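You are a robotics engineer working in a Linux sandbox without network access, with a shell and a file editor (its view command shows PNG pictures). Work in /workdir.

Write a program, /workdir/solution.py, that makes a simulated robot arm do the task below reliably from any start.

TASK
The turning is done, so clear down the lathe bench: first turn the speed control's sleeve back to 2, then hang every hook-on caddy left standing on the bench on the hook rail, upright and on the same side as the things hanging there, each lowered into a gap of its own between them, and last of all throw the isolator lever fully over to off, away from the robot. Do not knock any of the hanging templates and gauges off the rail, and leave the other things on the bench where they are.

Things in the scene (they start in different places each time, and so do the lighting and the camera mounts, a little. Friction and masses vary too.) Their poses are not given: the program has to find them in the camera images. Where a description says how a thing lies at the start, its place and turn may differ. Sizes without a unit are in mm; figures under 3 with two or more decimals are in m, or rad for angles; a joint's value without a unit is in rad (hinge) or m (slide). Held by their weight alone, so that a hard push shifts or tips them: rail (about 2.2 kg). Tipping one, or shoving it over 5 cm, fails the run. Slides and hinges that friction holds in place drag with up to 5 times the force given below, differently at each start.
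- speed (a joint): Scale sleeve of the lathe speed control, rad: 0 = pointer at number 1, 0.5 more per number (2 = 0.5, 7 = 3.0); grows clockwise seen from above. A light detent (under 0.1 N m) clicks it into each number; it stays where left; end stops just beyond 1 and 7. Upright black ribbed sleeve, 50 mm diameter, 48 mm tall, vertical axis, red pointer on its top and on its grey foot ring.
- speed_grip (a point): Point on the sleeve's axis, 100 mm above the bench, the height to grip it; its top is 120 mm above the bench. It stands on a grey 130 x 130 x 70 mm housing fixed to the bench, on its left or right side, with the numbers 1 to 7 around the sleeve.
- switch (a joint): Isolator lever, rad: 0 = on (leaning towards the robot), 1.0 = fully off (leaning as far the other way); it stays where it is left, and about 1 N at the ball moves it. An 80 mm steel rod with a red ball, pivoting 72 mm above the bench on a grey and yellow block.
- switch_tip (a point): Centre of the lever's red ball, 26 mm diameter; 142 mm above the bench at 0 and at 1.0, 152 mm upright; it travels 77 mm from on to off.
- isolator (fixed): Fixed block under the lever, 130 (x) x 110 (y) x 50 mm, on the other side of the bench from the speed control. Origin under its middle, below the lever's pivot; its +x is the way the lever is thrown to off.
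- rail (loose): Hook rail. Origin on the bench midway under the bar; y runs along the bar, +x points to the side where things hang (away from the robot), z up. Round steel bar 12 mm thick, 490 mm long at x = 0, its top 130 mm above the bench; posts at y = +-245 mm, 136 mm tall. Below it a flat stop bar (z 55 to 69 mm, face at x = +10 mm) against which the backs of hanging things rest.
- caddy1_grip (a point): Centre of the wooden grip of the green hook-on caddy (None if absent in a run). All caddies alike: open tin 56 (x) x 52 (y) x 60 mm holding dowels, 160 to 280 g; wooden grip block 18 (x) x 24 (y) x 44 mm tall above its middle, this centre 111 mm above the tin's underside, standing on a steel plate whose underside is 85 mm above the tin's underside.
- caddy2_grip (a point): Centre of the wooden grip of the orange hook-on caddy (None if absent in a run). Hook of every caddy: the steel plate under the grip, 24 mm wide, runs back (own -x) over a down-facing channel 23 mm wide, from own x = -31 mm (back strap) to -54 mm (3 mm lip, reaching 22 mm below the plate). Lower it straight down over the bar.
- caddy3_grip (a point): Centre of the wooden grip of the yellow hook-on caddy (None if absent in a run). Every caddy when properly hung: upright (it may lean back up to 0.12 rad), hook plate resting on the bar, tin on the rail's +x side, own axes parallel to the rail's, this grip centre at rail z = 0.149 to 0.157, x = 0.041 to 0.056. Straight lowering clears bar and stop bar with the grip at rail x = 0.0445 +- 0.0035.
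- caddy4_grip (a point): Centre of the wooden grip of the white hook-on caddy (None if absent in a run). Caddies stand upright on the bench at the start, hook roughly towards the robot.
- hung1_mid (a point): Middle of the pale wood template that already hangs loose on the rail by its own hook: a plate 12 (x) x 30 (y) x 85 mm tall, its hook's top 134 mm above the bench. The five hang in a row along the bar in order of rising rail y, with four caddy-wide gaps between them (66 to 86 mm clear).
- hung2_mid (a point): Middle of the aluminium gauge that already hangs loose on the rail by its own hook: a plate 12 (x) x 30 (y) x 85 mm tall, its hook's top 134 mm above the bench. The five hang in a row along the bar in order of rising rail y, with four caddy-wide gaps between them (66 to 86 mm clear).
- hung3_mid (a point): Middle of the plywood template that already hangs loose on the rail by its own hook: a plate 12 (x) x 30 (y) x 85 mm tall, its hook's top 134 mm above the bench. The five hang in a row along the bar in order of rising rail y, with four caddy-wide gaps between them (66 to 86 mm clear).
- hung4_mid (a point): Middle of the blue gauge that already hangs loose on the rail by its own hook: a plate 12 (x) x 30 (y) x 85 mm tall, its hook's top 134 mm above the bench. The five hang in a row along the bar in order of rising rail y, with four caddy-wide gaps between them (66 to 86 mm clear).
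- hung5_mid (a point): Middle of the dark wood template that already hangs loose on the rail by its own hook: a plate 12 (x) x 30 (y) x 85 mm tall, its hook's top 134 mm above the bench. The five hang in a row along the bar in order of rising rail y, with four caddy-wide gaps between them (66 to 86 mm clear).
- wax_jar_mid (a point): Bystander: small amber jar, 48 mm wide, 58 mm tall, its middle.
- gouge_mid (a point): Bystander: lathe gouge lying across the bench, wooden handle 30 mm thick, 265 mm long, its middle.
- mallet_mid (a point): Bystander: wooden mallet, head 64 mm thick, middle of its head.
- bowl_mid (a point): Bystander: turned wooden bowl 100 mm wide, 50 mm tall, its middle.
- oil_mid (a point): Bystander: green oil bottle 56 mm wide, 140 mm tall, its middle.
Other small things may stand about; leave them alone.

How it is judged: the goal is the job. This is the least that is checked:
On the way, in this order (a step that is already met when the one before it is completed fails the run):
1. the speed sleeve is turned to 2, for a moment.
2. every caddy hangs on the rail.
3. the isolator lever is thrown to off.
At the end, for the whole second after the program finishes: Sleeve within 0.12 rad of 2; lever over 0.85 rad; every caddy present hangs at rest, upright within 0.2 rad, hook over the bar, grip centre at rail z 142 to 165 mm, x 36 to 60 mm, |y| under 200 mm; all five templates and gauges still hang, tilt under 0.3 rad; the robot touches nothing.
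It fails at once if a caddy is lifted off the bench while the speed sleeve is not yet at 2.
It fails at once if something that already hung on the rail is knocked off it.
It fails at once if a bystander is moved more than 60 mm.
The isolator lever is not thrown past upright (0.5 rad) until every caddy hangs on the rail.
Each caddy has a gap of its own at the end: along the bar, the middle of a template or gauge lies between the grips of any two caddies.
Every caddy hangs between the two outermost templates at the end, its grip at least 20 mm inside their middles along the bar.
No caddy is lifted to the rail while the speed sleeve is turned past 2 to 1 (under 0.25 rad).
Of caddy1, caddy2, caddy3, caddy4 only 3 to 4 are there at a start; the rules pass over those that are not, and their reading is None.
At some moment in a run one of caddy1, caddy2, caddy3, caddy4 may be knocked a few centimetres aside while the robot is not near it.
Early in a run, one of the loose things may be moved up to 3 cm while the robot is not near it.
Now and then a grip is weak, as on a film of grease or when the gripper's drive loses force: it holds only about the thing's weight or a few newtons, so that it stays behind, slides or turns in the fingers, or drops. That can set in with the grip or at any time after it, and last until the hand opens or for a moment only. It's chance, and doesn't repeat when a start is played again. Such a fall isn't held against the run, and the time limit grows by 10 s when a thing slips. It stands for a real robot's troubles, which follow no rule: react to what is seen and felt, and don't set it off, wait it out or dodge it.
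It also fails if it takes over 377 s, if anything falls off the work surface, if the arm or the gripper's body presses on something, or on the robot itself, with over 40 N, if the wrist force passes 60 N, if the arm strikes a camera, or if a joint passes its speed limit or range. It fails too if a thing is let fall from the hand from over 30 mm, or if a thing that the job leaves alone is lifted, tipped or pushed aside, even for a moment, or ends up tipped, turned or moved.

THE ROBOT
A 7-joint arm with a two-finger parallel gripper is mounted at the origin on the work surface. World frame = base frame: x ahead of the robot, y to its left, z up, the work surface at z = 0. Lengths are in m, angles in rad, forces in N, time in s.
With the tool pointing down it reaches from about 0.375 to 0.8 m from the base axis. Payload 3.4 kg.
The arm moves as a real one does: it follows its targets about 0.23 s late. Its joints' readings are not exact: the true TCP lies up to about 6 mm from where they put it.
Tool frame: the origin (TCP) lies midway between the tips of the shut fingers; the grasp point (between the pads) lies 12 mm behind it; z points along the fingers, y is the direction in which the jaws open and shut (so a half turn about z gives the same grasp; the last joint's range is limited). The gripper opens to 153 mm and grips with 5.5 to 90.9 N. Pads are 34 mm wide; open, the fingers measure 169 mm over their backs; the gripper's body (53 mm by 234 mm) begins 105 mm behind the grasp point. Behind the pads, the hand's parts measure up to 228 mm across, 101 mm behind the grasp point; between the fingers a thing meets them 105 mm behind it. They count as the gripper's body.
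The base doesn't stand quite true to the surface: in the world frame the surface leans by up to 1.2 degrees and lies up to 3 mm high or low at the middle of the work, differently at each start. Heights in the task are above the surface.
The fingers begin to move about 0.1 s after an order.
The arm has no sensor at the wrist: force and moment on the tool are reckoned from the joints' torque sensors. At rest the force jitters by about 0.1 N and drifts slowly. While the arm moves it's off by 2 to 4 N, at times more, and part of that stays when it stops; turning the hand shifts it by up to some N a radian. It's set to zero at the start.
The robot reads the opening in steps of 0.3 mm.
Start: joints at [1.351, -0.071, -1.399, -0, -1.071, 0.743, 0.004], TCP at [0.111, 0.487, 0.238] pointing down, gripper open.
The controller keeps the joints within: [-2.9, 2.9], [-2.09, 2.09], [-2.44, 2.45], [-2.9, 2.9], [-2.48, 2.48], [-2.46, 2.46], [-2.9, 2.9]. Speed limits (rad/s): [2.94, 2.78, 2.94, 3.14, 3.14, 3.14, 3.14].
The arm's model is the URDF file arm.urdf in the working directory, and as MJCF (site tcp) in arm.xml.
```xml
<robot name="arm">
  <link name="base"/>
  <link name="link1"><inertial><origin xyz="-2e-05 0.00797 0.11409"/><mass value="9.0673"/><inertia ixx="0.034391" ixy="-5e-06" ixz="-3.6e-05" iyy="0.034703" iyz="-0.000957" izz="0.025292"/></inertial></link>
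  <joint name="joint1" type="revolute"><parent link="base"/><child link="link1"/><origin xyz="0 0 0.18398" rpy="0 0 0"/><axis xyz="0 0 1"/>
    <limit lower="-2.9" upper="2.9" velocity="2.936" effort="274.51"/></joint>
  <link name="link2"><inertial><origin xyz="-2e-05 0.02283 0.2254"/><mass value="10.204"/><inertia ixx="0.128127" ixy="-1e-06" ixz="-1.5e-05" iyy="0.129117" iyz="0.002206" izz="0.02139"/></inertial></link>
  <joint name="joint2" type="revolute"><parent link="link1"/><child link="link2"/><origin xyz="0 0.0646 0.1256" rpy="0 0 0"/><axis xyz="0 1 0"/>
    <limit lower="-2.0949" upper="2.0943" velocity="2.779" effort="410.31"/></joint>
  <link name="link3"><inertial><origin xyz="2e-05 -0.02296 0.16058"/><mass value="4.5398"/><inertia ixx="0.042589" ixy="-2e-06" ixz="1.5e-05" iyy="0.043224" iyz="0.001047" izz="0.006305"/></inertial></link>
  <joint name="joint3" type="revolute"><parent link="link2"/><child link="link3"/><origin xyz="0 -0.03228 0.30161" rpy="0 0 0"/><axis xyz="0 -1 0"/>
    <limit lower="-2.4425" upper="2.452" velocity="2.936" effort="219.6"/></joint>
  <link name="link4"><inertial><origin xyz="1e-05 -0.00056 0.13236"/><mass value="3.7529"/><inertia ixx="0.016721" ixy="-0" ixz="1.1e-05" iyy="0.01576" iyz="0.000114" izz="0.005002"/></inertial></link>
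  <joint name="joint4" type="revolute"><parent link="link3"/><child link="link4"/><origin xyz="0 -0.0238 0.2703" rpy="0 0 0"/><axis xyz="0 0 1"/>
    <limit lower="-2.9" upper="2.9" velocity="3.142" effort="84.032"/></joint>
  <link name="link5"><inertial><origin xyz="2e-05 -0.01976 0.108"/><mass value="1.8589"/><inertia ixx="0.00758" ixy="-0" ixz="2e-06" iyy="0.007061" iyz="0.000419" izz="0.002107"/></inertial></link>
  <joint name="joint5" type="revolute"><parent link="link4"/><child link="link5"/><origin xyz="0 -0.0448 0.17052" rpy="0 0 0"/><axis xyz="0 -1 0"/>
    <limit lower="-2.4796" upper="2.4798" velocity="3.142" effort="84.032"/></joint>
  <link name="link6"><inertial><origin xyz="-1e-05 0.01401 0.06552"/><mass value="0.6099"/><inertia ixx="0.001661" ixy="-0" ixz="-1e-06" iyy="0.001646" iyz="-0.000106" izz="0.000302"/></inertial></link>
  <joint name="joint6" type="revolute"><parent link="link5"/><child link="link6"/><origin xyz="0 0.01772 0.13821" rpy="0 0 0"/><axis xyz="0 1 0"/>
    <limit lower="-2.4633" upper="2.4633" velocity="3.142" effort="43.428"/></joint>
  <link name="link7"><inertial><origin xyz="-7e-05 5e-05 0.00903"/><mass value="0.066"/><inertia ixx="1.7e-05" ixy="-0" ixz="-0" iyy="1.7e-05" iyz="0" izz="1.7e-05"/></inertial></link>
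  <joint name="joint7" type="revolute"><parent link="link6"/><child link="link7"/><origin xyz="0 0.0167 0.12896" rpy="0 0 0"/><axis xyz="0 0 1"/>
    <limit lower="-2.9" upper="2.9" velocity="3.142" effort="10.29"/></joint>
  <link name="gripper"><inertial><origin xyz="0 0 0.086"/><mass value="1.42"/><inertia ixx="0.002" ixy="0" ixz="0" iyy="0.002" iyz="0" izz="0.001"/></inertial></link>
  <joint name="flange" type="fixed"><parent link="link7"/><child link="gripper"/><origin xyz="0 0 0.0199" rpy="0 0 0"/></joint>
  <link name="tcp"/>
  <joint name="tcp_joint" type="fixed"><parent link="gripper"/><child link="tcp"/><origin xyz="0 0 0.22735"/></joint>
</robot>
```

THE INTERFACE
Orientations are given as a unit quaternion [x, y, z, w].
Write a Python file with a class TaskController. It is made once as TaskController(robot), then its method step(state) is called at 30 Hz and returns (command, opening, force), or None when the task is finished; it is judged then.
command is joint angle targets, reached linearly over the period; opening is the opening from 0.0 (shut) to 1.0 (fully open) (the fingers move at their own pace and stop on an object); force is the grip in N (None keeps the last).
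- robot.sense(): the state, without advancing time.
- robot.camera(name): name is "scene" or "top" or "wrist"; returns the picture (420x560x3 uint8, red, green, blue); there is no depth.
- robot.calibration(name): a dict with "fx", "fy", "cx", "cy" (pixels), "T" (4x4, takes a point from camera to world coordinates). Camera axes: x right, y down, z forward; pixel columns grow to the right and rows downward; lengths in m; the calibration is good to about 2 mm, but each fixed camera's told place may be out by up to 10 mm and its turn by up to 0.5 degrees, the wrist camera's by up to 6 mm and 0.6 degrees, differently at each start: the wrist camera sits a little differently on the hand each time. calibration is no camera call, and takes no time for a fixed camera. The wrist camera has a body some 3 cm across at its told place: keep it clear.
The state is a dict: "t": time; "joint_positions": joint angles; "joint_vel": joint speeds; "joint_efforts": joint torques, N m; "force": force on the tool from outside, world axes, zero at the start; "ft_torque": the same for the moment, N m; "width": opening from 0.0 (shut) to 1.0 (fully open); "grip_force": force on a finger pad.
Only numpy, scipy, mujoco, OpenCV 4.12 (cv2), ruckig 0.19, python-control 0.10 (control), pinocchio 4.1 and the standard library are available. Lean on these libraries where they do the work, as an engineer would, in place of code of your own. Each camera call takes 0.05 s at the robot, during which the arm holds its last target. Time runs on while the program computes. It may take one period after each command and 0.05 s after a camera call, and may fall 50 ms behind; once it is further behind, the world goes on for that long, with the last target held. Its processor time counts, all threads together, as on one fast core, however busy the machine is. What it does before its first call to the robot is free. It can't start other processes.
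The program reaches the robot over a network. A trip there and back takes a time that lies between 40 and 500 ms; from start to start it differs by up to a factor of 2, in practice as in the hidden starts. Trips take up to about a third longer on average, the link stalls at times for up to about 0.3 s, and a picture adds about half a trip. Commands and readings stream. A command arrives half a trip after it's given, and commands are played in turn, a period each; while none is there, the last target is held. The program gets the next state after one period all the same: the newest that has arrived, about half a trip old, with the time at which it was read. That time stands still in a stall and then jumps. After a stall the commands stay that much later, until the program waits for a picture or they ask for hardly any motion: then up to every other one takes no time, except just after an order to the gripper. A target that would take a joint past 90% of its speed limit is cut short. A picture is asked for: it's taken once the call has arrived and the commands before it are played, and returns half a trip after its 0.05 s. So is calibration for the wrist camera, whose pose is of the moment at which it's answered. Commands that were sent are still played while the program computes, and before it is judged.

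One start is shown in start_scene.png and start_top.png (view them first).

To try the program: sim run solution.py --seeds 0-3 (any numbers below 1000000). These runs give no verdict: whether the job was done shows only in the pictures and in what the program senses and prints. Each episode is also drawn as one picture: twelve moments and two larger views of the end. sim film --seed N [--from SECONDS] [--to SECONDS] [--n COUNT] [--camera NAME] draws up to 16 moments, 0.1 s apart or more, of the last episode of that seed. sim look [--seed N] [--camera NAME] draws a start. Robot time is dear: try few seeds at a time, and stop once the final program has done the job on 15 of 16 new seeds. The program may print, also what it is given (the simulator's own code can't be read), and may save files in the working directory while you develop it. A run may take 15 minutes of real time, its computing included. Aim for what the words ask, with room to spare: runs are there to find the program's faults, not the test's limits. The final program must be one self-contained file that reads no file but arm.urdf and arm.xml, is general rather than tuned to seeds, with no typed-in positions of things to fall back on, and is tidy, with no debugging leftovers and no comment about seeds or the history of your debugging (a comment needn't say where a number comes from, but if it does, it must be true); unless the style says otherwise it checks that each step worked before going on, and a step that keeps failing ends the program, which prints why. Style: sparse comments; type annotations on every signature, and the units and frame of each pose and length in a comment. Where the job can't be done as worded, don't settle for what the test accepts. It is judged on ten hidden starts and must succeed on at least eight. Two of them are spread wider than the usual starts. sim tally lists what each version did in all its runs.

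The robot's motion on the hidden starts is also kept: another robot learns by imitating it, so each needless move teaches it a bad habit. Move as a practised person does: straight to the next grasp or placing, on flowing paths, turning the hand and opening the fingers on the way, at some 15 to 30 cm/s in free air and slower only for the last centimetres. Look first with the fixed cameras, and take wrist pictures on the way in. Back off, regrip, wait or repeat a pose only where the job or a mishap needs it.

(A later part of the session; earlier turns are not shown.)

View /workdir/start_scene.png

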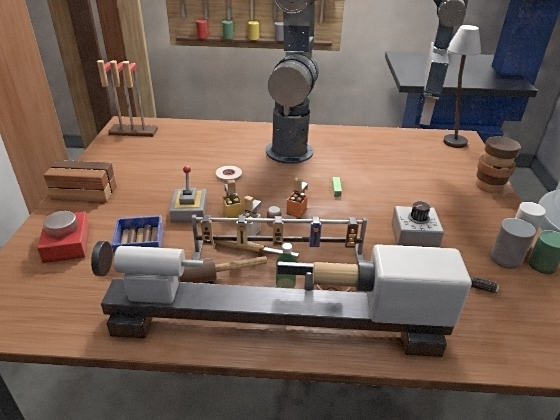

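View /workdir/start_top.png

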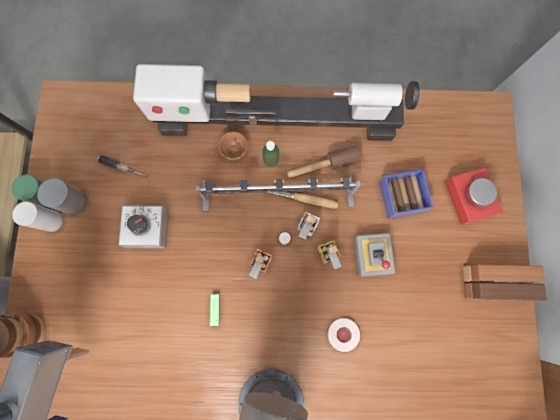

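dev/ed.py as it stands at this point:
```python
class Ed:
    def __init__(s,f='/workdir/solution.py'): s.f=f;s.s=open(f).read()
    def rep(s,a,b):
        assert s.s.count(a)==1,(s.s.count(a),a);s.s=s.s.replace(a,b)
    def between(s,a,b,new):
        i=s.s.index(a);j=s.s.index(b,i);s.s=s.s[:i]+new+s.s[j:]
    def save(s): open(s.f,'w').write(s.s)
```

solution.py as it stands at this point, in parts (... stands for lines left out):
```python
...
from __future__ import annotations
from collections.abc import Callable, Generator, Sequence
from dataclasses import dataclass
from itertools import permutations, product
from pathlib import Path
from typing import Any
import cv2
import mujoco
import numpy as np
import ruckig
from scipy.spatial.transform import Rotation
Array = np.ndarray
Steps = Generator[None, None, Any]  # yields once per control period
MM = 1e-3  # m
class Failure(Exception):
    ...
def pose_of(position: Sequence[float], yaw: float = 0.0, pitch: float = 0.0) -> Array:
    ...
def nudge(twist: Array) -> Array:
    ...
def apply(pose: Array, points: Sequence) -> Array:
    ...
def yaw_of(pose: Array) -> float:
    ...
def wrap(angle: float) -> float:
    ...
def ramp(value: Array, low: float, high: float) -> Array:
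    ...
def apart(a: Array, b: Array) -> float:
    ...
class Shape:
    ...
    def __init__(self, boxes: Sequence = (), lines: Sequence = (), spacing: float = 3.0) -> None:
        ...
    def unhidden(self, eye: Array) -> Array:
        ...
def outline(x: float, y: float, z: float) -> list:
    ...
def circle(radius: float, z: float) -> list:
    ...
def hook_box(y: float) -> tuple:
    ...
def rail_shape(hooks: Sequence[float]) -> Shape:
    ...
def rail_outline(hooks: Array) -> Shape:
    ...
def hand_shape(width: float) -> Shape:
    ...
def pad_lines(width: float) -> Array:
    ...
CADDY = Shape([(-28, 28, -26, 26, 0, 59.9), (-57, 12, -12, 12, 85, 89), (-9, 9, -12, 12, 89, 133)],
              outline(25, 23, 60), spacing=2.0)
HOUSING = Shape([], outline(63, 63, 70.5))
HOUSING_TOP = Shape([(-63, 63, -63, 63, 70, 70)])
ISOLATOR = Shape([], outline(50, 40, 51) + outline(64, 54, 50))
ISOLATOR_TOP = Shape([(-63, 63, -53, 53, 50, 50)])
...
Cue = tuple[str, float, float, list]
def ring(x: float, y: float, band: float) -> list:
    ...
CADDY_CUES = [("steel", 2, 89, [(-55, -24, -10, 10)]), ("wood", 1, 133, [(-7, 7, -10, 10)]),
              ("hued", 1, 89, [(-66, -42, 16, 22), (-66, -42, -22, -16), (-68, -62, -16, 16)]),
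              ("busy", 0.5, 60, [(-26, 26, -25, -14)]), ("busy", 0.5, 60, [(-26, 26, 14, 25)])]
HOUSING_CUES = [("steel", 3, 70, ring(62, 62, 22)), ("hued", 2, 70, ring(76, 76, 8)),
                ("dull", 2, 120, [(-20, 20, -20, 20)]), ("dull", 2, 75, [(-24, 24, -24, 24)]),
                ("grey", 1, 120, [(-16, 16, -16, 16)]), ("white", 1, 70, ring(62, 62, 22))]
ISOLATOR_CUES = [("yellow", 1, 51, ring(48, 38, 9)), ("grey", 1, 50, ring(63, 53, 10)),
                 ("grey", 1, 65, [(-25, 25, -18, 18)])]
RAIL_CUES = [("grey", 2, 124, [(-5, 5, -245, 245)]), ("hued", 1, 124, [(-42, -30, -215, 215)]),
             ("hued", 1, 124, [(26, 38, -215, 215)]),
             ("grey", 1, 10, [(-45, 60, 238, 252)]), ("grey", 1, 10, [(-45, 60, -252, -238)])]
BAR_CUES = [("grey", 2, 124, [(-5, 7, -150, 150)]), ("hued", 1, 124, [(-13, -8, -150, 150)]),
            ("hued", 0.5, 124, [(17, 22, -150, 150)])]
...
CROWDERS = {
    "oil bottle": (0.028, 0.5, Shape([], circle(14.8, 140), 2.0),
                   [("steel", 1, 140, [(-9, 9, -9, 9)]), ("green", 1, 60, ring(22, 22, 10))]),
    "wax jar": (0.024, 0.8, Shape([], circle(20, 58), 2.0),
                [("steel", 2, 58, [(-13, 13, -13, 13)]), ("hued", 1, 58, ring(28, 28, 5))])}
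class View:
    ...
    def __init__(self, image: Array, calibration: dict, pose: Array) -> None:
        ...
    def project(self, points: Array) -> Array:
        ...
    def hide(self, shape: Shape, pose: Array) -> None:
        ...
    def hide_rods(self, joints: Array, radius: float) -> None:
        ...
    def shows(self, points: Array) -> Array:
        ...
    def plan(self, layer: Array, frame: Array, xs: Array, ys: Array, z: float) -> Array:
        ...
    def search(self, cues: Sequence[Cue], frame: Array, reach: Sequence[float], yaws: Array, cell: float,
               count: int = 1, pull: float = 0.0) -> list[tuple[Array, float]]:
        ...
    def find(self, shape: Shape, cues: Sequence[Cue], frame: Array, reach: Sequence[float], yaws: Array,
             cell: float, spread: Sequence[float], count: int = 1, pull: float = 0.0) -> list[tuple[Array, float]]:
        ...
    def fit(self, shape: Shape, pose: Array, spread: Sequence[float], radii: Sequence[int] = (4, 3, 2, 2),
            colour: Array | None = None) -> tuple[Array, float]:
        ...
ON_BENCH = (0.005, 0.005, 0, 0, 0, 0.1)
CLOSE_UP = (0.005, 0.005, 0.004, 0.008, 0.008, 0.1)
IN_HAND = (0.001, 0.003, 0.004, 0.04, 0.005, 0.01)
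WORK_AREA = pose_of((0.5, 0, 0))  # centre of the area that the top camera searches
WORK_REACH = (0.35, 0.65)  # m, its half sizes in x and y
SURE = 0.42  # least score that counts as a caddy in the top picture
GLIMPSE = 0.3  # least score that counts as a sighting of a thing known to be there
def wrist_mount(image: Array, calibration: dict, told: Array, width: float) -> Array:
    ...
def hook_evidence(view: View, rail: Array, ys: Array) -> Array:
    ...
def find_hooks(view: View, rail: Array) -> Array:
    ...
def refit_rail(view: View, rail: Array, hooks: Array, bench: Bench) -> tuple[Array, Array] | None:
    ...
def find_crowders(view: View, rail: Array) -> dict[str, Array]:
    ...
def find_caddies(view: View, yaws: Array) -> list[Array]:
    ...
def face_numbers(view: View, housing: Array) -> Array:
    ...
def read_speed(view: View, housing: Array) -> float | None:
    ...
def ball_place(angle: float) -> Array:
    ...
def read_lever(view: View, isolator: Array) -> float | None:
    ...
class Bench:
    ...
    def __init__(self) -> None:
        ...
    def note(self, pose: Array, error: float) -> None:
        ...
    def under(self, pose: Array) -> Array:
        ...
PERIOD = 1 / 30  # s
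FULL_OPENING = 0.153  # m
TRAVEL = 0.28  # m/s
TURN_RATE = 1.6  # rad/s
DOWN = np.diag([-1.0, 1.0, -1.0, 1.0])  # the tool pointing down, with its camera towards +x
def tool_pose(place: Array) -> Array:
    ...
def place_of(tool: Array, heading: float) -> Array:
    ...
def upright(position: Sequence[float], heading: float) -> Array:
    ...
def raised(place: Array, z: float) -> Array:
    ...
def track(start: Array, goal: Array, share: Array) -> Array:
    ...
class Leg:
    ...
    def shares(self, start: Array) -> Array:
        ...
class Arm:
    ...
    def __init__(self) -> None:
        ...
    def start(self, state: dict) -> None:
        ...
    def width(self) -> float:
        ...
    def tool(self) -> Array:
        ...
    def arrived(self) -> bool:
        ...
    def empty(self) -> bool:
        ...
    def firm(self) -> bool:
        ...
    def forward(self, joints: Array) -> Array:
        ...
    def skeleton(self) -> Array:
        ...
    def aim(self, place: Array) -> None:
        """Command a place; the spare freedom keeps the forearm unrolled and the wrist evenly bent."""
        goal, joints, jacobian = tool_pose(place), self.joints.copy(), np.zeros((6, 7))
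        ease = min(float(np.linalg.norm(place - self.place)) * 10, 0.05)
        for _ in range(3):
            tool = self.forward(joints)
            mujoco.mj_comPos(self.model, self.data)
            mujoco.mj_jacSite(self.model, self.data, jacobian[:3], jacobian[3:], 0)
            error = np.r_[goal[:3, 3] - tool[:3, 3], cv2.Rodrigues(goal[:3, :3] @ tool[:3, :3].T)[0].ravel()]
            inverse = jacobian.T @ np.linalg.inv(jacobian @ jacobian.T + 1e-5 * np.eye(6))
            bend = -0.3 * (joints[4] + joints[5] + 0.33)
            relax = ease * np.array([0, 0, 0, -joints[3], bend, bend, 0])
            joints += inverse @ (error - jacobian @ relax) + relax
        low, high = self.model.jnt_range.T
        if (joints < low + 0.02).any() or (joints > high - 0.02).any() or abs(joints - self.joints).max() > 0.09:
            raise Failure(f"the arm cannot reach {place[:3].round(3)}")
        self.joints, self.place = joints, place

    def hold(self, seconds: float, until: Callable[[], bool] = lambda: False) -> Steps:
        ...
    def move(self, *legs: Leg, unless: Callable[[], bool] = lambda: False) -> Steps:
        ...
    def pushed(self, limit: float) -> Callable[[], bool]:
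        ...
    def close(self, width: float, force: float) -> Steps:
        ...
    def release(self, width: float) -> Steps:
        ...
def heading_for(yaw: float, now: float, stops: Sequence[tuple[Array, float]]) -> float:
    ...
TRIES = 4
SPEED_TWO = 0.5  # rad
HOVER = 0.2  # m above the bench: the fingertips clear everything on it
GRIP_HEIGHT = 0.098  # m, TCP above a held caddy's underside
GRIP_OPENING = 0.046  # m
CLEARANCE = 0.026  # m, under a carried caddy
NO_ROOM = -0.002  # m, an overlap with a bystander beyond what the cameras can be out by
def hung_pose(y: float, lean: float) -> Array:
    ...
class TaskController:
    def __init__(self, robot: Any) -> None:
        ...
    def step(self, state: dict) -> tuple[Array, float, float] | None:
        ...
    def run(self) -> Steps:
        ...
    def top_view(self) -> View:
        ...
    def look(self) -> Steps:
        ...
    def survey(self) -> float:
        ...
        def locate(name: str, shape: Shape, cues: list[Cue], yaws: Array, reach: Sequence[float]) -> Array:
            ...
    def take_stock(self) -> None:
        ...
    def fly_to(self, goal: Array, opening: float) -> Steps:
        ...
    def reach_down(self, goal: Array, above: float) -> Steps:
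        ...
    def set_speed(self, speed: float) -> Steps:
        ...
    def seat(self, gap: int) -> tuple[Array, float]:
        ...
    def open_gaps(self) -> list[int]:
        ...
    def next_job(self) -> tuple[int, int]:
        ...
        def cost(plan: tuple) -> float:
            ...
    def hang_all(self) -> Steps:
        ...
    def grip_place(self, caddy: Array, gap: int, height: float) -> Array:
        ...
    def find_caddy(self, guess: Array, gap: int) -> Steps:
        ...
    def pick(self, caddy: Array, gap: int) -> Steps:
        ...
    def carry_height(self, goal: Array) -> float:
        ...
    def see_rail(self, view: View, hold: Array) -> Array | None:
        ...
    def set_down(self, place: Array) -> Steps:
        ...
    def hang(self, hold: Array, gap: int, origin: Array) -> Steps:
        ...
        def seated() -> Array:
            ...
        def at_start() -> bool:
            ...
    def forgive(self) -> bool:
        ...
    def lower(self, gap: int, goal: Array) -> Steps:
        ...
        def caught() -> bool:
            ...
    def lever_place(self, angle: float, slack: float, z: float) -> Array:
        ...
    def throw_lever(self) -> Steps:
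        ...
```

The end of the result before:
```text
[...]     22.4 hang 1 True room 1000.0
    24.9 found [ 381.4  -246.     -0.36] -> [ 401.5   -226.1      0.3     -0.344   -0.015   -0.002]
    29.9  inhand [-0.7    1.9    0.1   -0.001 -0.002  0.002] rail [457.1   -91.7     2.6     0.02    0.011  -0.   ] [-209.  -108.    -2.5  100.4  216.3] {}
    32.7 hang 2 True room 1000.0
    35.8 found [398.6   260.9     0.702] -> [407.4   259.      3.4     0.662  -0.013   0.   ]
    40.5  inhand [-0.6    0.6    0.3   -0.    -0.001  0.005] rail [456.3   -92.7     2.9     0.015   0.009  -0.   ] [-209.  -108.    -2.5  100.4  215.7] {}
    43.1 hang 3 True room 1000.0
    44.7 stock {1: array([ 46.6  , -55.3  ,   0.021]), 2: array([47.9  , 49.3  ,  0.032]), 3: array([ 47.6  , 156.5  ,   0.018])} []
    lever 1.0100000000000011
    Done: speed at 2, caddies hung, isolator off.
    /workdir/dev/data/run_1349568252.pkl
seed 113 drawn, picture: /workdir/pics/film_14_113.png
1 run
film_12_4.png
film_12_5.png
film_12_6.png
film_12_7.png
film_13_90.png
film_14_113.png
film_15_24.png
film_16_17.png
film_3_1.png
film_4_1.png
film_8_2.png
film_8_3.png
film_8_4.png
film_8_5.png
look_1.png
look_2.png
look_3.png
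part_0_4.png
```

```bash
cd /workdir/dev && cat dbg.py; ls -la data/run_*; cat > a15.py <<'E'
from dbg import *
import sys
out=[]
for f in sys.argv[1:]:
    d=pickle.load(open(f,'rb'))
    t=[p['im'] for p in d['pics'] if p['cam']=='top']
    a,b=t[0].astype(int),t[-1].astype(int)
    df=np.clip(abs(a-b).max(2)*5,0,255).astype(np.uint8)
    im=(t[0][:,:,::-1]*0.6).astype(np.uint8);im[...,2]=np.maximum(im[...,2],df)
    cv2.putText(im,f[-14:-4],(5,15),0,.5,(255,255,255))
    out.append(cv2.resize(im[50:350,40:520],None,fx=1.6,fy=1.6))
mont(out,2,'m1.png')
E
python a15.py $(ls data/run_1[23]????????.pkl | tail -8)
```

View /workdir/dev/m1.png

```text
import sys,importlib,os
sys.path.insert(0,'/workdir')
exec(f"from {os.environ.get('MOD','solution')} import *")
from mont import mont
import pickle,time,glob
from px import fk
np.set_printoptions(precision=4,suppress=True,linewidth=200)
def draw(im,view,items,crop=None,s=5):
    allp=[]
    o=cv2.resize(np.ascontiguousarray(im[:,:,::-1]),None,fx=s,fy=s,interpolation=cv2.INTER_CUBIC)
    for sh,T in items:
        k=sh.unhidden(apply(np.linalg.inv(T),view.pose[:3,3]));p=view.project(apply(T,sh.points[k]));allp.append(p)
        for u,v in p: cv2.circle(o,(int((u+.5)*s),int((v+.5)*s)),1 if s>3 else 0,(0,255,0),-1)
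    if crop=='auto':
        p=np.clip(np.vstack(allp),0,[560,420]);a=np.maximum(p.min(0)-10,0).astype(int);b=(p.max(0)+10).astype(int);crop=(a[0],a[1],b[0],b[1])
    if crop: o=o[int(crop[1]*s):int(crop[3]*s),int(crop[0]*s):int(crop[2]*s)]
    return o
def xyz(T): return np.r_[T[:3,3]*1e3,Rotation.from_matrix(T[:3,:3]).as_euler('ZYX')].round(3)
MOUNT=np.array([[-0.0005,0.9678,0.2516,-0.0823],[-1,-0.0003,-0.0011,0.0162],[-0.001,-0.2516,0.9678,-0.2074],[0,0,0,1]])
MOUNT[:3,:3]=Rotation.from_matrix(MOUNT[:3,:3]).as_matrix()
WC={'fx': 318.79457958411547, 'fy': 318.79457958411547, 'cx': 281.03855754202044, 'cy': 208.68387973764447}
TT=np.array([[0,-.978,.208,.345],[-1,0,0,0],[0,-.208,-.978,1.24],[0,0,0,1]])
TC={'fx': 372.8709591532554, 'fy': 372.8709591532554, 'cx': 283.2158791824666, 'cy': 211.16137678810966,'T':TT}
-rw-r--r-- 1 agent agent 10695577 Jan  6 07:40 data/run_1226477889.pkl
-rw-r--r-- 1 agent agent 11482912 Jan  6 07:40 data/run_1234767881.pkl
-rw-r--r-- 1 agent agent 11514447 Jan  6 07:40 data/run_1240275807.pkl
-rw-r--r-- 1 agent agent 13057021 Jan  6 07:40 data/run_1256804360.pkl
-rw-r--r-- 1 agent agent  6834296 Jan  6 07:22 data/run_129211735.pkl
-rw-r--r-- 1 agent agent  8407990 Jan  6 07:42 data/run_1339759579.pkl
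-rw-r--r-- 1 agent agent  9907788 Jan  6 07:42 data/run_1348626088.pkl
-rw-r--r-- 1 agent agent  9952495 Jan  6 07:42 data/run_1349568252.pkl
-rw-r--r-- 1 agent agent  9961483 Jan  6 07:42 data/run_1351333013.pkl
-rw-r--r-- 1 agent agent 12832899 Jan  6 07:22 data/run_160535551.pkl
-rw-r--r-- 1 agent agent 12805406 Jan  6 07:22 data/run_168914804.pkl
-rw-r--r-- 1 agent agent 15070763 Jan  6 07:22 data/run_169455515.pkl
-rw-r--r-- 1 agent agent 12774986 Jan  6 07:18 data/run_9936121832.pkl
```

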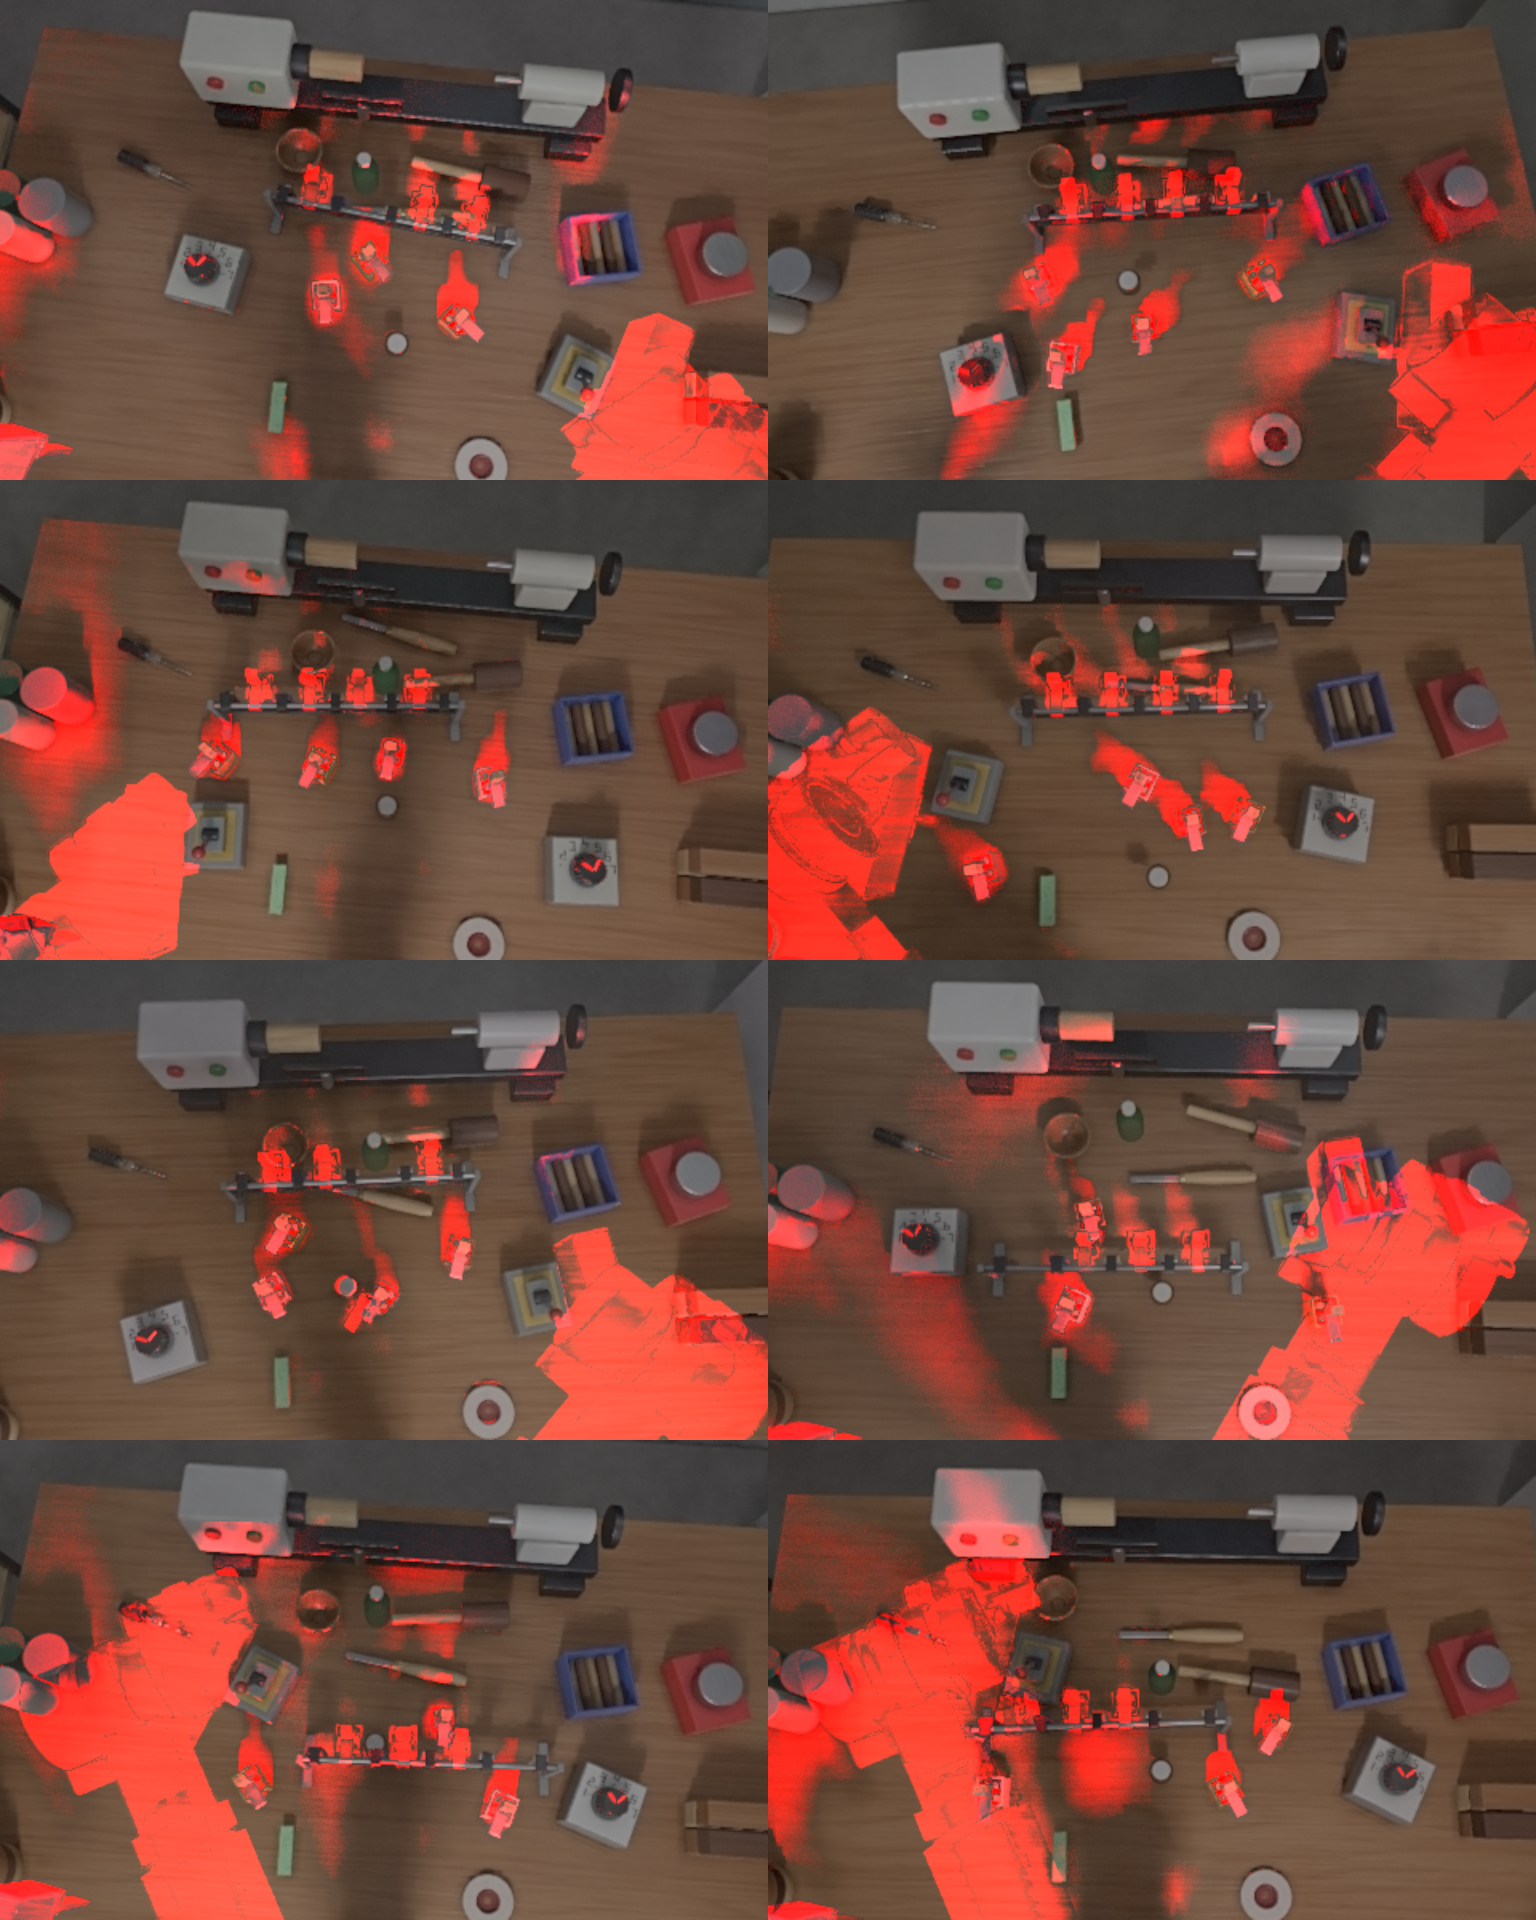

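```bash
cd /workdir/dev && cat > a16.py <<'E'
from dbg import *
out=[]
for f,(x,y) in (('data/run_1339759579.pkl',(262,255)),('data/run_1234767881.pkl',(247,160)),('data/run_1240275807.pkl',(280,172))):
    d=pickle.load(open(f,'rb'))
    t=[p['im'] for p in d['pics'] if p['cam']=='top']
    for im in (t[0],t[-1]):
        o=cv2.resize(im[y-30:y+30,x-35:x+35,::-1],None,fx=9,fy=9,interpolation=cv2.INTER_CUBIC)
        for k in range(0,630,45): o[:,k]=o[:,k]//2; o[min(k,539)]//=2
        out.append(o)
mont(out,2,'m1.png')
E
python a16.py; cd ..; sim film --seed 90 --from 2 --to 40 --n 16 --camera top
```

View /workdir/dev/m1.png

```text
picture: /workdir/pics/part_1_90.png
```

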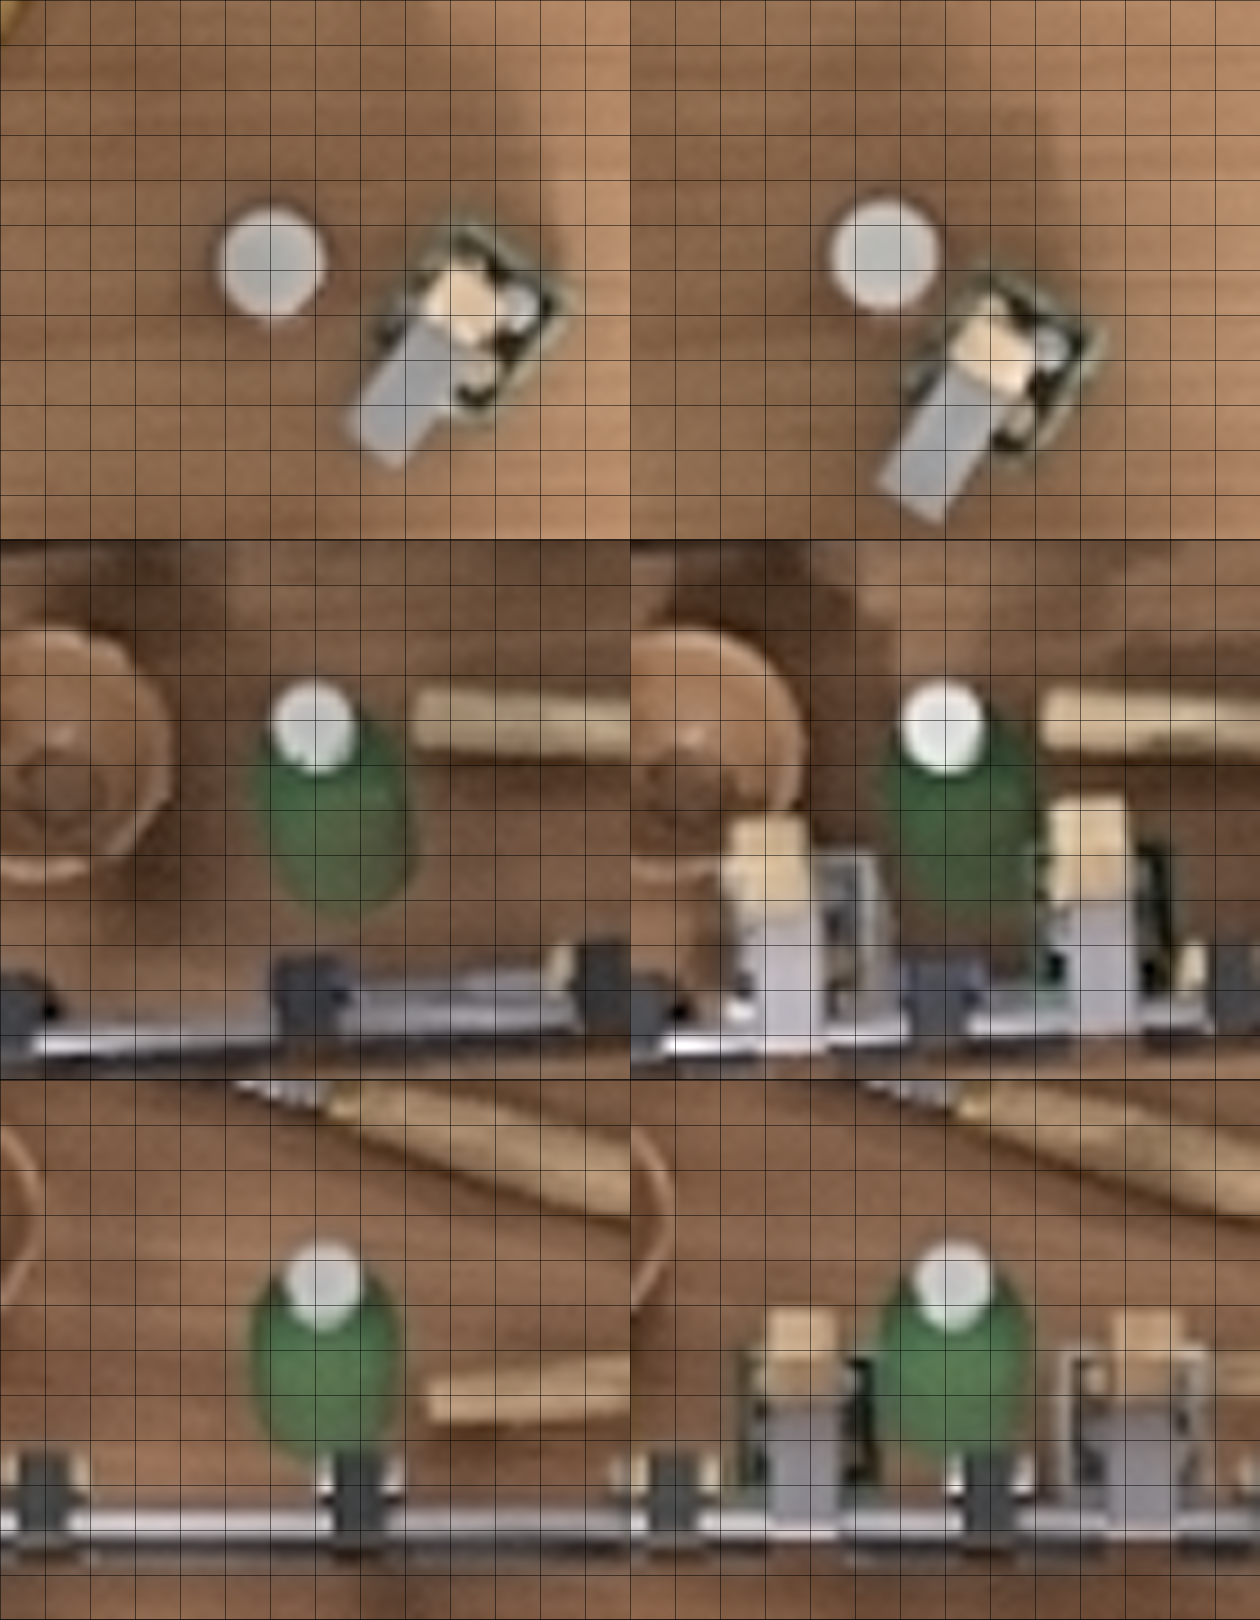

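```bash
cd /workdir/dev && cat a7.py | head -40; cat > a17.py <<'E'
from dbg import *
import solution as S,os
Q=np.array([1.351,-0.071,-1.399,0,-1.071,0.743,0.004])
if not os.path.exists('data/layouts.pkl'):
    L={}
    for k in range(160):
        im=cv2.imread(f'looks/top_{k}.png')[:,:,::-1].copy()
        class R:
            camera=lambda s,n:im;calibration=lambda s,n:TC
        c=TaskController(R());c.arm.start(dict(joint_positions=Q,width=1));S.wrist_mount=lambda *a:np.eye(4)
        c.survey();L[k]=dict(rail=c.rail,hooks=c.hooks,standing=c.standing,housing=c.housing,isolator=c.isolator,crowders=c.crowders)
    pickle.dump(L,open('data/layouts.pkl','wb'))
L=pickle.load(open('data/layouts.pkl','rb'))
r=sorted([(round(max(np.linalg.norm(apply(l['rail'],(.045,l['hooks'][g:g+2].mean(),0))[:2]) for g in range(4)),3),k,len(l['standing'])) for k,l in L.items()])[::-1];print(r[:14])
for n in('housing','isolator'): print(n,sorted([(round(np.linalg.norm(l[n][:2,3]),3),k) for k,l in L.items()])[::-1][:5],min(np.linalg.norm(l[n][:2,3]) for l in L.values()))
r=sorted([(round(np.linalg.norm(p[:2,3]),3),k) for k,l in L.items() for p in l['standing']]);print(r[:5],r[-5:])
E
python a17.py
```

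```text
from dbg import *
class R:
    def __init__(s,seed): s.s=seed
    def camera(s,n): return cv2.imread(f'looks/{n}_{s.s if n=="top" else s.s%24}.png')[:,:,::-1].copy()
    def calibration(s,n): return TC if n=='top' else dict(WC,T=fk(Q)@MOUNT)
Q=np.array([1.351,-0.071,-1.399,0,-1.071,0.743,0.004]);out=[]
for s in range(80):
    c=TaskController(R(s));c.arm.start(dict(joint_positions=Q,width=1.));t=time.process_time();sp=c.survey()
    print(s,round(sp,2),len(c.standing),(c.hooks*1e3).round(),np.diff(c.hooks*1e3).round(),round(time.process_time()-t,2),[round(yaw_of(p),1) for p in c.standing],c.next_job())
    im=R(s).camera('top');v=View(im,TC,TT);u=v.project(apply(c.rail,[0,0,.13])).astype(int)
    out.append(draw(im,v,[(Shape([hook_box(y) for y in c.hooks],spacing=4),c.rail)],(u[0]-85,u[1]-16,u[0]+85,u[1]+16),2.8))
mont(out,4,'m1.png')
log,pics=pickle.load(open('data/p1.pkl','rb'));P={p['name']:p for p in pics}
[(np.float64(0.765), 103, 4), (np.float64(0.759), 60, 4), (np.float64(0.752), 142, 4), (np.float64(0.752), 118, 4), (np.float64(0.752), 7, 3), (np.float64(0.751), 141, 3), (np.float64(0.751), 32, 4), (np.float64(0.75), 25, 3), (np.float64(0.749), 26, 3), (np.float64(0.749), 10, 4), (np.float64(0.746), 143, 3), (np.float64(0.746), 82, 4), (np.float64(0.746), 5, 4), (np.float64(0.745), 87, 3)]
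housing [(np.float64(0.744), 115), (np.float64(0.73), 23), (np.float64(0.72), 17), (np.float64(0.706), 54), (np.float64(0.699), 151)] 0.4413600456714144
isolator [(np.float64(0.738), 0), (np.float64(0.719), 76), (np.float64(0.713), 80), (np.float64(0.712), 24), (np.float64(0.701), 20)] 0.4436485847272833
[(np.float64(0.417), 49), (np.float64(0.418), 21), (np.float64(0.418), 148), (np.float64(0.422), 117), (np.float64(0.423), 77)] [(np.float64(0.68), 131), (np.float64(0.685), 128), (np.float64(0.687), 77), (np.float64(0.689), 84), (np.float64(0.696), 103)]
```

```bash
cd /workdir/dev && cat > a18.py <<'E'
import sys,numpy as np
np.set_printoptions(precision=2,suppress=True,linewidth=200)
src=open('/workdir/solution.py').read()
i=src.index("            bend = ");j=src.index("            joints += inverse")
V={'old':src[i:j],
 'ratio':"            bend = 0.77 * joints[2] - joints[4]\n            relax = ease * np.array([0, 0, -bend, -joints[3], bend, 0, 0])\n",
 'ratio2':"            bend = 0.77 * joints[2] - joints[4]\n            relax = ease * np.array([0, 0, -.6*bend, -joints[3], .6*bend, 0, 0])\n"}
Q=np.array([1.351,-0.071,-1.399,0,-1.071,0.743,0.004])
for n,v in V.items():
    import types;m=types.ModuleType('m');m.__file__='/workdir/solution.py';sys.modules['m']=m;exec(src[:i]+v+src[j:],m.__dict__);print(n)
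    for tgt in [(.5,.2,.1),(.5,.2,.28),(.65,0,.27),(.74,.2,.27),(.76,.2,.27),(.78,.2,.27),(.79,.2,.27),(.8,.2,.14),(.33,0,.1),(.3,0,.26),(.2,-.5,.2),(.6,.55,.2)]:
        a=m.Arm();a.start(dict(joint_positions=Q));q=[]
        try:
            for _ in a.move(m.Leg(m.upright((.55,0,.1),1.5))): pass
            for _ in a.move(m.Leg(m.upright((.55,0,.27),1.5)),m.Leg(m.upright(tgt,1.5),blend=.045)): q.append(a.joints)
            print(' ',tgt,a.joints,((a.forward(a.joints)[:3,3]-tgt)*1e3),abs(np.diff(q,axis=0)).max(0)*30,abs(np.diff(q,2,axis=0)).max().round(4)*900)
        except m.Failure as e: print(' ',tgt,e)
E
python a18.py
```

```text
old
  (0.5, 0.2, 0.1) [ 0.38  0.07 -1.54  0.   -0.95  0.58 -1.12] [0. 0. 0.] [0.4  0.11 0.58 0.   0.23 0.34 0.4 ] 3.33
  (0.5, 0.2, 0.28) [ 0.38  0.07 -1.17  0.   -1.1   0.8  -1.12] [-0. -0. -0.] [0.52 0.09 0.58 0.   0.23 0.34 0.52] 2.1599999999999997
  (0.65, 0, 0.27) [ 0.    0.43 -0.8  -0.   -1.    0.91 -1.5 ] [-0. -0. -0.] [0.   0.69 0.78 0.   0.23 0.34 0.  ] 3.2399999999999998
  (0.74, 0.2, 0.27) [ 0.27  0.96 -0.12  0.   -0.82  1.24 -1.23] [-0. -0. -0.] [0.3  1.   1.31 0.   0.36 0.66 0.3 ] 5.58
  (0.76, 0.2, 0.27) [ 0.26  1.06 -0.    0.   -0.67  1.4  -1.24] [-0. -0. -0.] [0.29 1.13 1.48 0.   0.72 1.   0.29] 7.11
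  (0.78, 0.2, 0.27) [ 0.25  1.15  0.05 -0.   -0.38  1.66 -1.25] [-0. -0. -0.] [0.27 1.25 1.6  0.   1.54 1.57 0.27] 8.639999999999999
  (0.79, 0.2, 0.27) the arm cannot reach [0.79 0.2  0.27]
  (0.8, 0.2, 0.14) [ 0.25  1.18 -0.06  0.   -0.7   1.2  -1.25] [-0. -0. -0.] [0.24 1.08 1.29 0.   0.48 0.7  0.24] 5.85
  (0.33, 0, 0.1) [ 0.01 -0.65 -2.12  0.   -1.11  0.56 -1.49] [ 0. -0.  0.] [0.   0.76 0.94 0.   0.23 0.45 0.  ] 4.5
  (0.3, 0, 0.26) [ 0.01 -0.69 -1.8   0.   -1.27  0.76 -1.49] [ 0. -0.  0.] [0.   0.88 0.72 0.   0.33 0.34 0.  ] 3.9600000000000004
  (0.2, -0.5, 0.2) [-1.19  0.03 -1.38 -0.   -0.99  0.73 -2.69] [-0.  0. -0.] [0.61 0.39 0.58 0.   0.23 0.34 0.61] 3.15
  (0.6, 0.55, 0.2) [ 0.74  1.16  0.01 -0.   -0.66  1.33 -0.76] [-0. -0. -0.] [0.48 0.97 1.23 0.   0.71 0.91 0.48] 5.85
ratio
  (0.5, 0.2, 0.1) [ 0.38  0.12 -1.47  0.   -1.09  0.46 -1.12] [0. 0. 0.] [0.4  0.18 0.41 0.   0.26 0.69 0.4 ] 3.6900000000000004
  (0.5, 0.2, 0.28) [ 0.38  0.03 -1.24  0.   -0.96  0.91 -1.12] [-0. -0. -0.] [0.52 0.16 0.37 0.   0.25 0.69 0.52] 2.43
  (0.65, 0, 0.27) [ 0.    0.35 -0.95 -0.   -0.76  1.08 -1.5 ] [-0. -0. -0.] [0.   0.57 0.55 0.   0.47 0.69 0.  ] 2.1599999999999997
  (0.74, 0.2, 0.27) [ 0.27  0.77 -0.49  0.   -0.43  1.46 -1.23] [-0. -0. -0.] [0.3  0.79 0.88 0.   0.64 0.72 0.3 ] 2.97
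  (0.76, 0.2, 0.27) [ 0.26  0.87 -0.37  0.   -0.34  1.56 -1.24] [-0. -0. -0.] [0.29 0.89 1.01 0.   0.74 0.86 0.29] 3.78
  (0.78, 0.2, 0.27) [ 0.25  1.02 -0.18 -0.   -0.21  1.72 -1.25] [-0. -0. -0.] [0.27 1.03 1.21 0.   0.89 1.07 0.27] 5.13
  (0.79, 0.2, 0.27) [ 0.25  1.19  0.01 -0.   -0.    1.97 -1.25] [-0.97 -0.25 -0.39] [0.27 1.41 2.14 0.   1.87 1.94 0.27] 117.9
  (0.8, 0.2, 0.14) [ 0.25  1.   -0.41  0.   -0.36  1.37 -1.25] [-0. -0. -0.] [0.24 0.89 0.9  0.   0.64 0.69 0.24] 3.33
  (0.33, 0, 0.1) [ 0.01 -0.48 -1.97  0.   -1.44  0.21 -1.49] [0. 0. 0.] [0.   0.59 0.82 0.   0.49 0.69 0.  ] 4.319999999999999
  (0.3, 0, 0.26) [ 0.01 -0.64 -1.76  0.   -1.36  0.67 -1.49] [ 0. -0. -0.] [0.   0.78 0.67 0.   0.45 0.69 0.  ] 3.51
  (0.2, -0.5, 0.2) [-1.19  0.05 -1.35 -0.   -1.05  0.69 -2.69] [-0.  0. -0.] [0.61 0.39 0.42 0.   0.25 0.69 0.61] 3.0599999999999996
  (0.6, 0.55, 0.2) [ 0.74  0.97 -0.36  0.   -0.32  1.49 -0.76] [-0. -0. -0.] [0.48 0.78 0.87 0.   0.62 0.72 0.48] 3.2399999999999998
ratio2
  (0.5, 0.2, 0.1) [ 0.38  0.11 -1.48  0.   -1.06  0.48 -1.12] [0. 0. 0.] [0.4  0.17 0.45 0.   0.22 0.64 0.4 ] 3.51
  (0.5, 0.2, 0.28) [ 0.38  0.03 -1.24  0.   -0.97  0.9  -1.12] [-0. -0. -0.] [0.52 0.17 0.41 0.   0.22 0.64 0.52] 2.1599999999999997
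  (0.65, 0, 0.27) [ 0.    0.36 -0.94 -0.   -0.79  1.06 -1.5 ] [-0. -0. -0.] [0.   0.56 0.53 0.   0.49 0.64 0.  ] 2.07
  (0.74, 0.2, 0.27) [ 0.27  0.77 -0.48  0.   -0.45  1.44 -1.23] [-0. -0. -0.] [0.3  0.79 0.88 0.   0.63 0.72 0.3 ] 2.97
  (0.76, 0.2, 0.27) [ 0.26  0.88 -0.35  0.   -0.36  1.55 -1.24] [-0. -0. -0.] [0.29 0.89 1.02 0.   0.73 0.86 0.29] 3.78
  (0.78, 0.2, 0.27) [ 0.25  1.03 -0.17 -0.   -0.23  1.71 -1.25] [-0. -0. -0.] [0.27 1.03 1.21 0.   0.89 1.07 0.27] 5.22
  (0.79, 0.2, 0.27) [ 0.25  1.19  0.01 -0.    0.01  1.97 -1.25] [-0.97 -0.25 -0.39] [0.27 1.43 2.33 0.   1.94 2.08 0.27] 126.09
  (0.8, 0.2, 0.14) [ 0.25  1.01 -0.4   0.   -0.37  1.36 -1.25] [-0. -0. -0.] [0.24 0.89 0.91 0.   0.62 0.66 0.24] 3.33
  (0.33, 0, 0.1) [ 0.01 -0.49 -1.98  0.   -1.41  0.24 -1.49] [0. 0. 0.] [0.   0.62 0.87 0.   0.44 0.64 0.  ] 4.41
  (0.3, 0, 0.26) [ 0.01 -0.64 -1.76  0.   -1.36  0.66 -1.49] [ 0. -0. -0.] [0.   0.8  0.7  0.   0.43 0.64 0.  ] 3.6900000000000004
  (0.2, -0.5, 0.2) [-1.19  0.05 -1.35 -0.   -1.05  0.69 -2.69] [-0.  0. -0.] [0.61 0.41 0.45 0.   0.21 0.64 0.61] 2.97
  (0.6, 0.55, 0.2) [ 0.74  0.97 -0.35  0.   -0.34  1.48 -0.76] [-0. -0. -0.] [0.48 0.78 0.88 0.   0.61 0.71 0.48] 3.2399999999999998
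```

```bash
cd /workdir/dev && cat > a19.py <<'E'
from dbg import *
d=pickle.load(open(sorted(glob.glob('data/p0_*'))[0],'rb'));print(d.keys())
cal=d.get('cal',d)
def ray(c,u):
    T=np.array(c['T']);return T[:3,3],T[:3,:3]@np.r_[(u[0]-c['cx'])/c['fx'],(u[1]-c['cy'])/c['fy'],1]
for k,v in d.items():
    if isinstance(v,dict): print(k,v.keys())
a=[v for k,v in d.items() if isinstance(v,dict) and 'fx' in v]
mont([cv2.resize(d['top'][:,:,::-1],None,fx=1.6,fy=1.6),cv2.resize(d['scene'][:,:,::-1],None,fx=1.6,fy=1.6)],2,'m1.png')
E
python a19.py; python - <<'E'
import sys;sys.path.insert(0,'/workdir/dev')
from ed import Ed
e=Ed()
e.between("            bend = -0.3","            joints += inverse","            bend = 0.6 * (0.77 * joints[2] - joints[4])\n            relax = ease * np.array([0, 0, -bend, -joints[3], bend, 0, 0])\n")
e.rep("keeps the forearm unrolled and the wrist evenly bent","keeps the forearm unrolled and bends elbow and wrist together")
e.save()
E
```

View /workdir/dev/m1.png

```text
dict_keys(['s0', 'top', 'top_cal', 'scene', 'scene_cal', 'wrist', 'wrist_cal', 's1'])
s0 dict_keys(['t', 'joint_positions', 'joint_vel', 'joint_efforts', 'force', 'ft_torque', 'grip_force', 'width'])
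top_cal dict_keys(['fx', 'fy', 'cx', 'cy', 'T'])
scene_cal dict_keys(['fx', 'fy', 'cx', 'cy', 'T'])
wrist_cal dict_keys(['fx', 'fy', 'cx', 'cy', 'T'])
s1 dict_keys(['t', 'joint_positions', 'joint_vel', 'joint_efforts', 'force', 'ft_torque', 'grip_force', 'width'])
```

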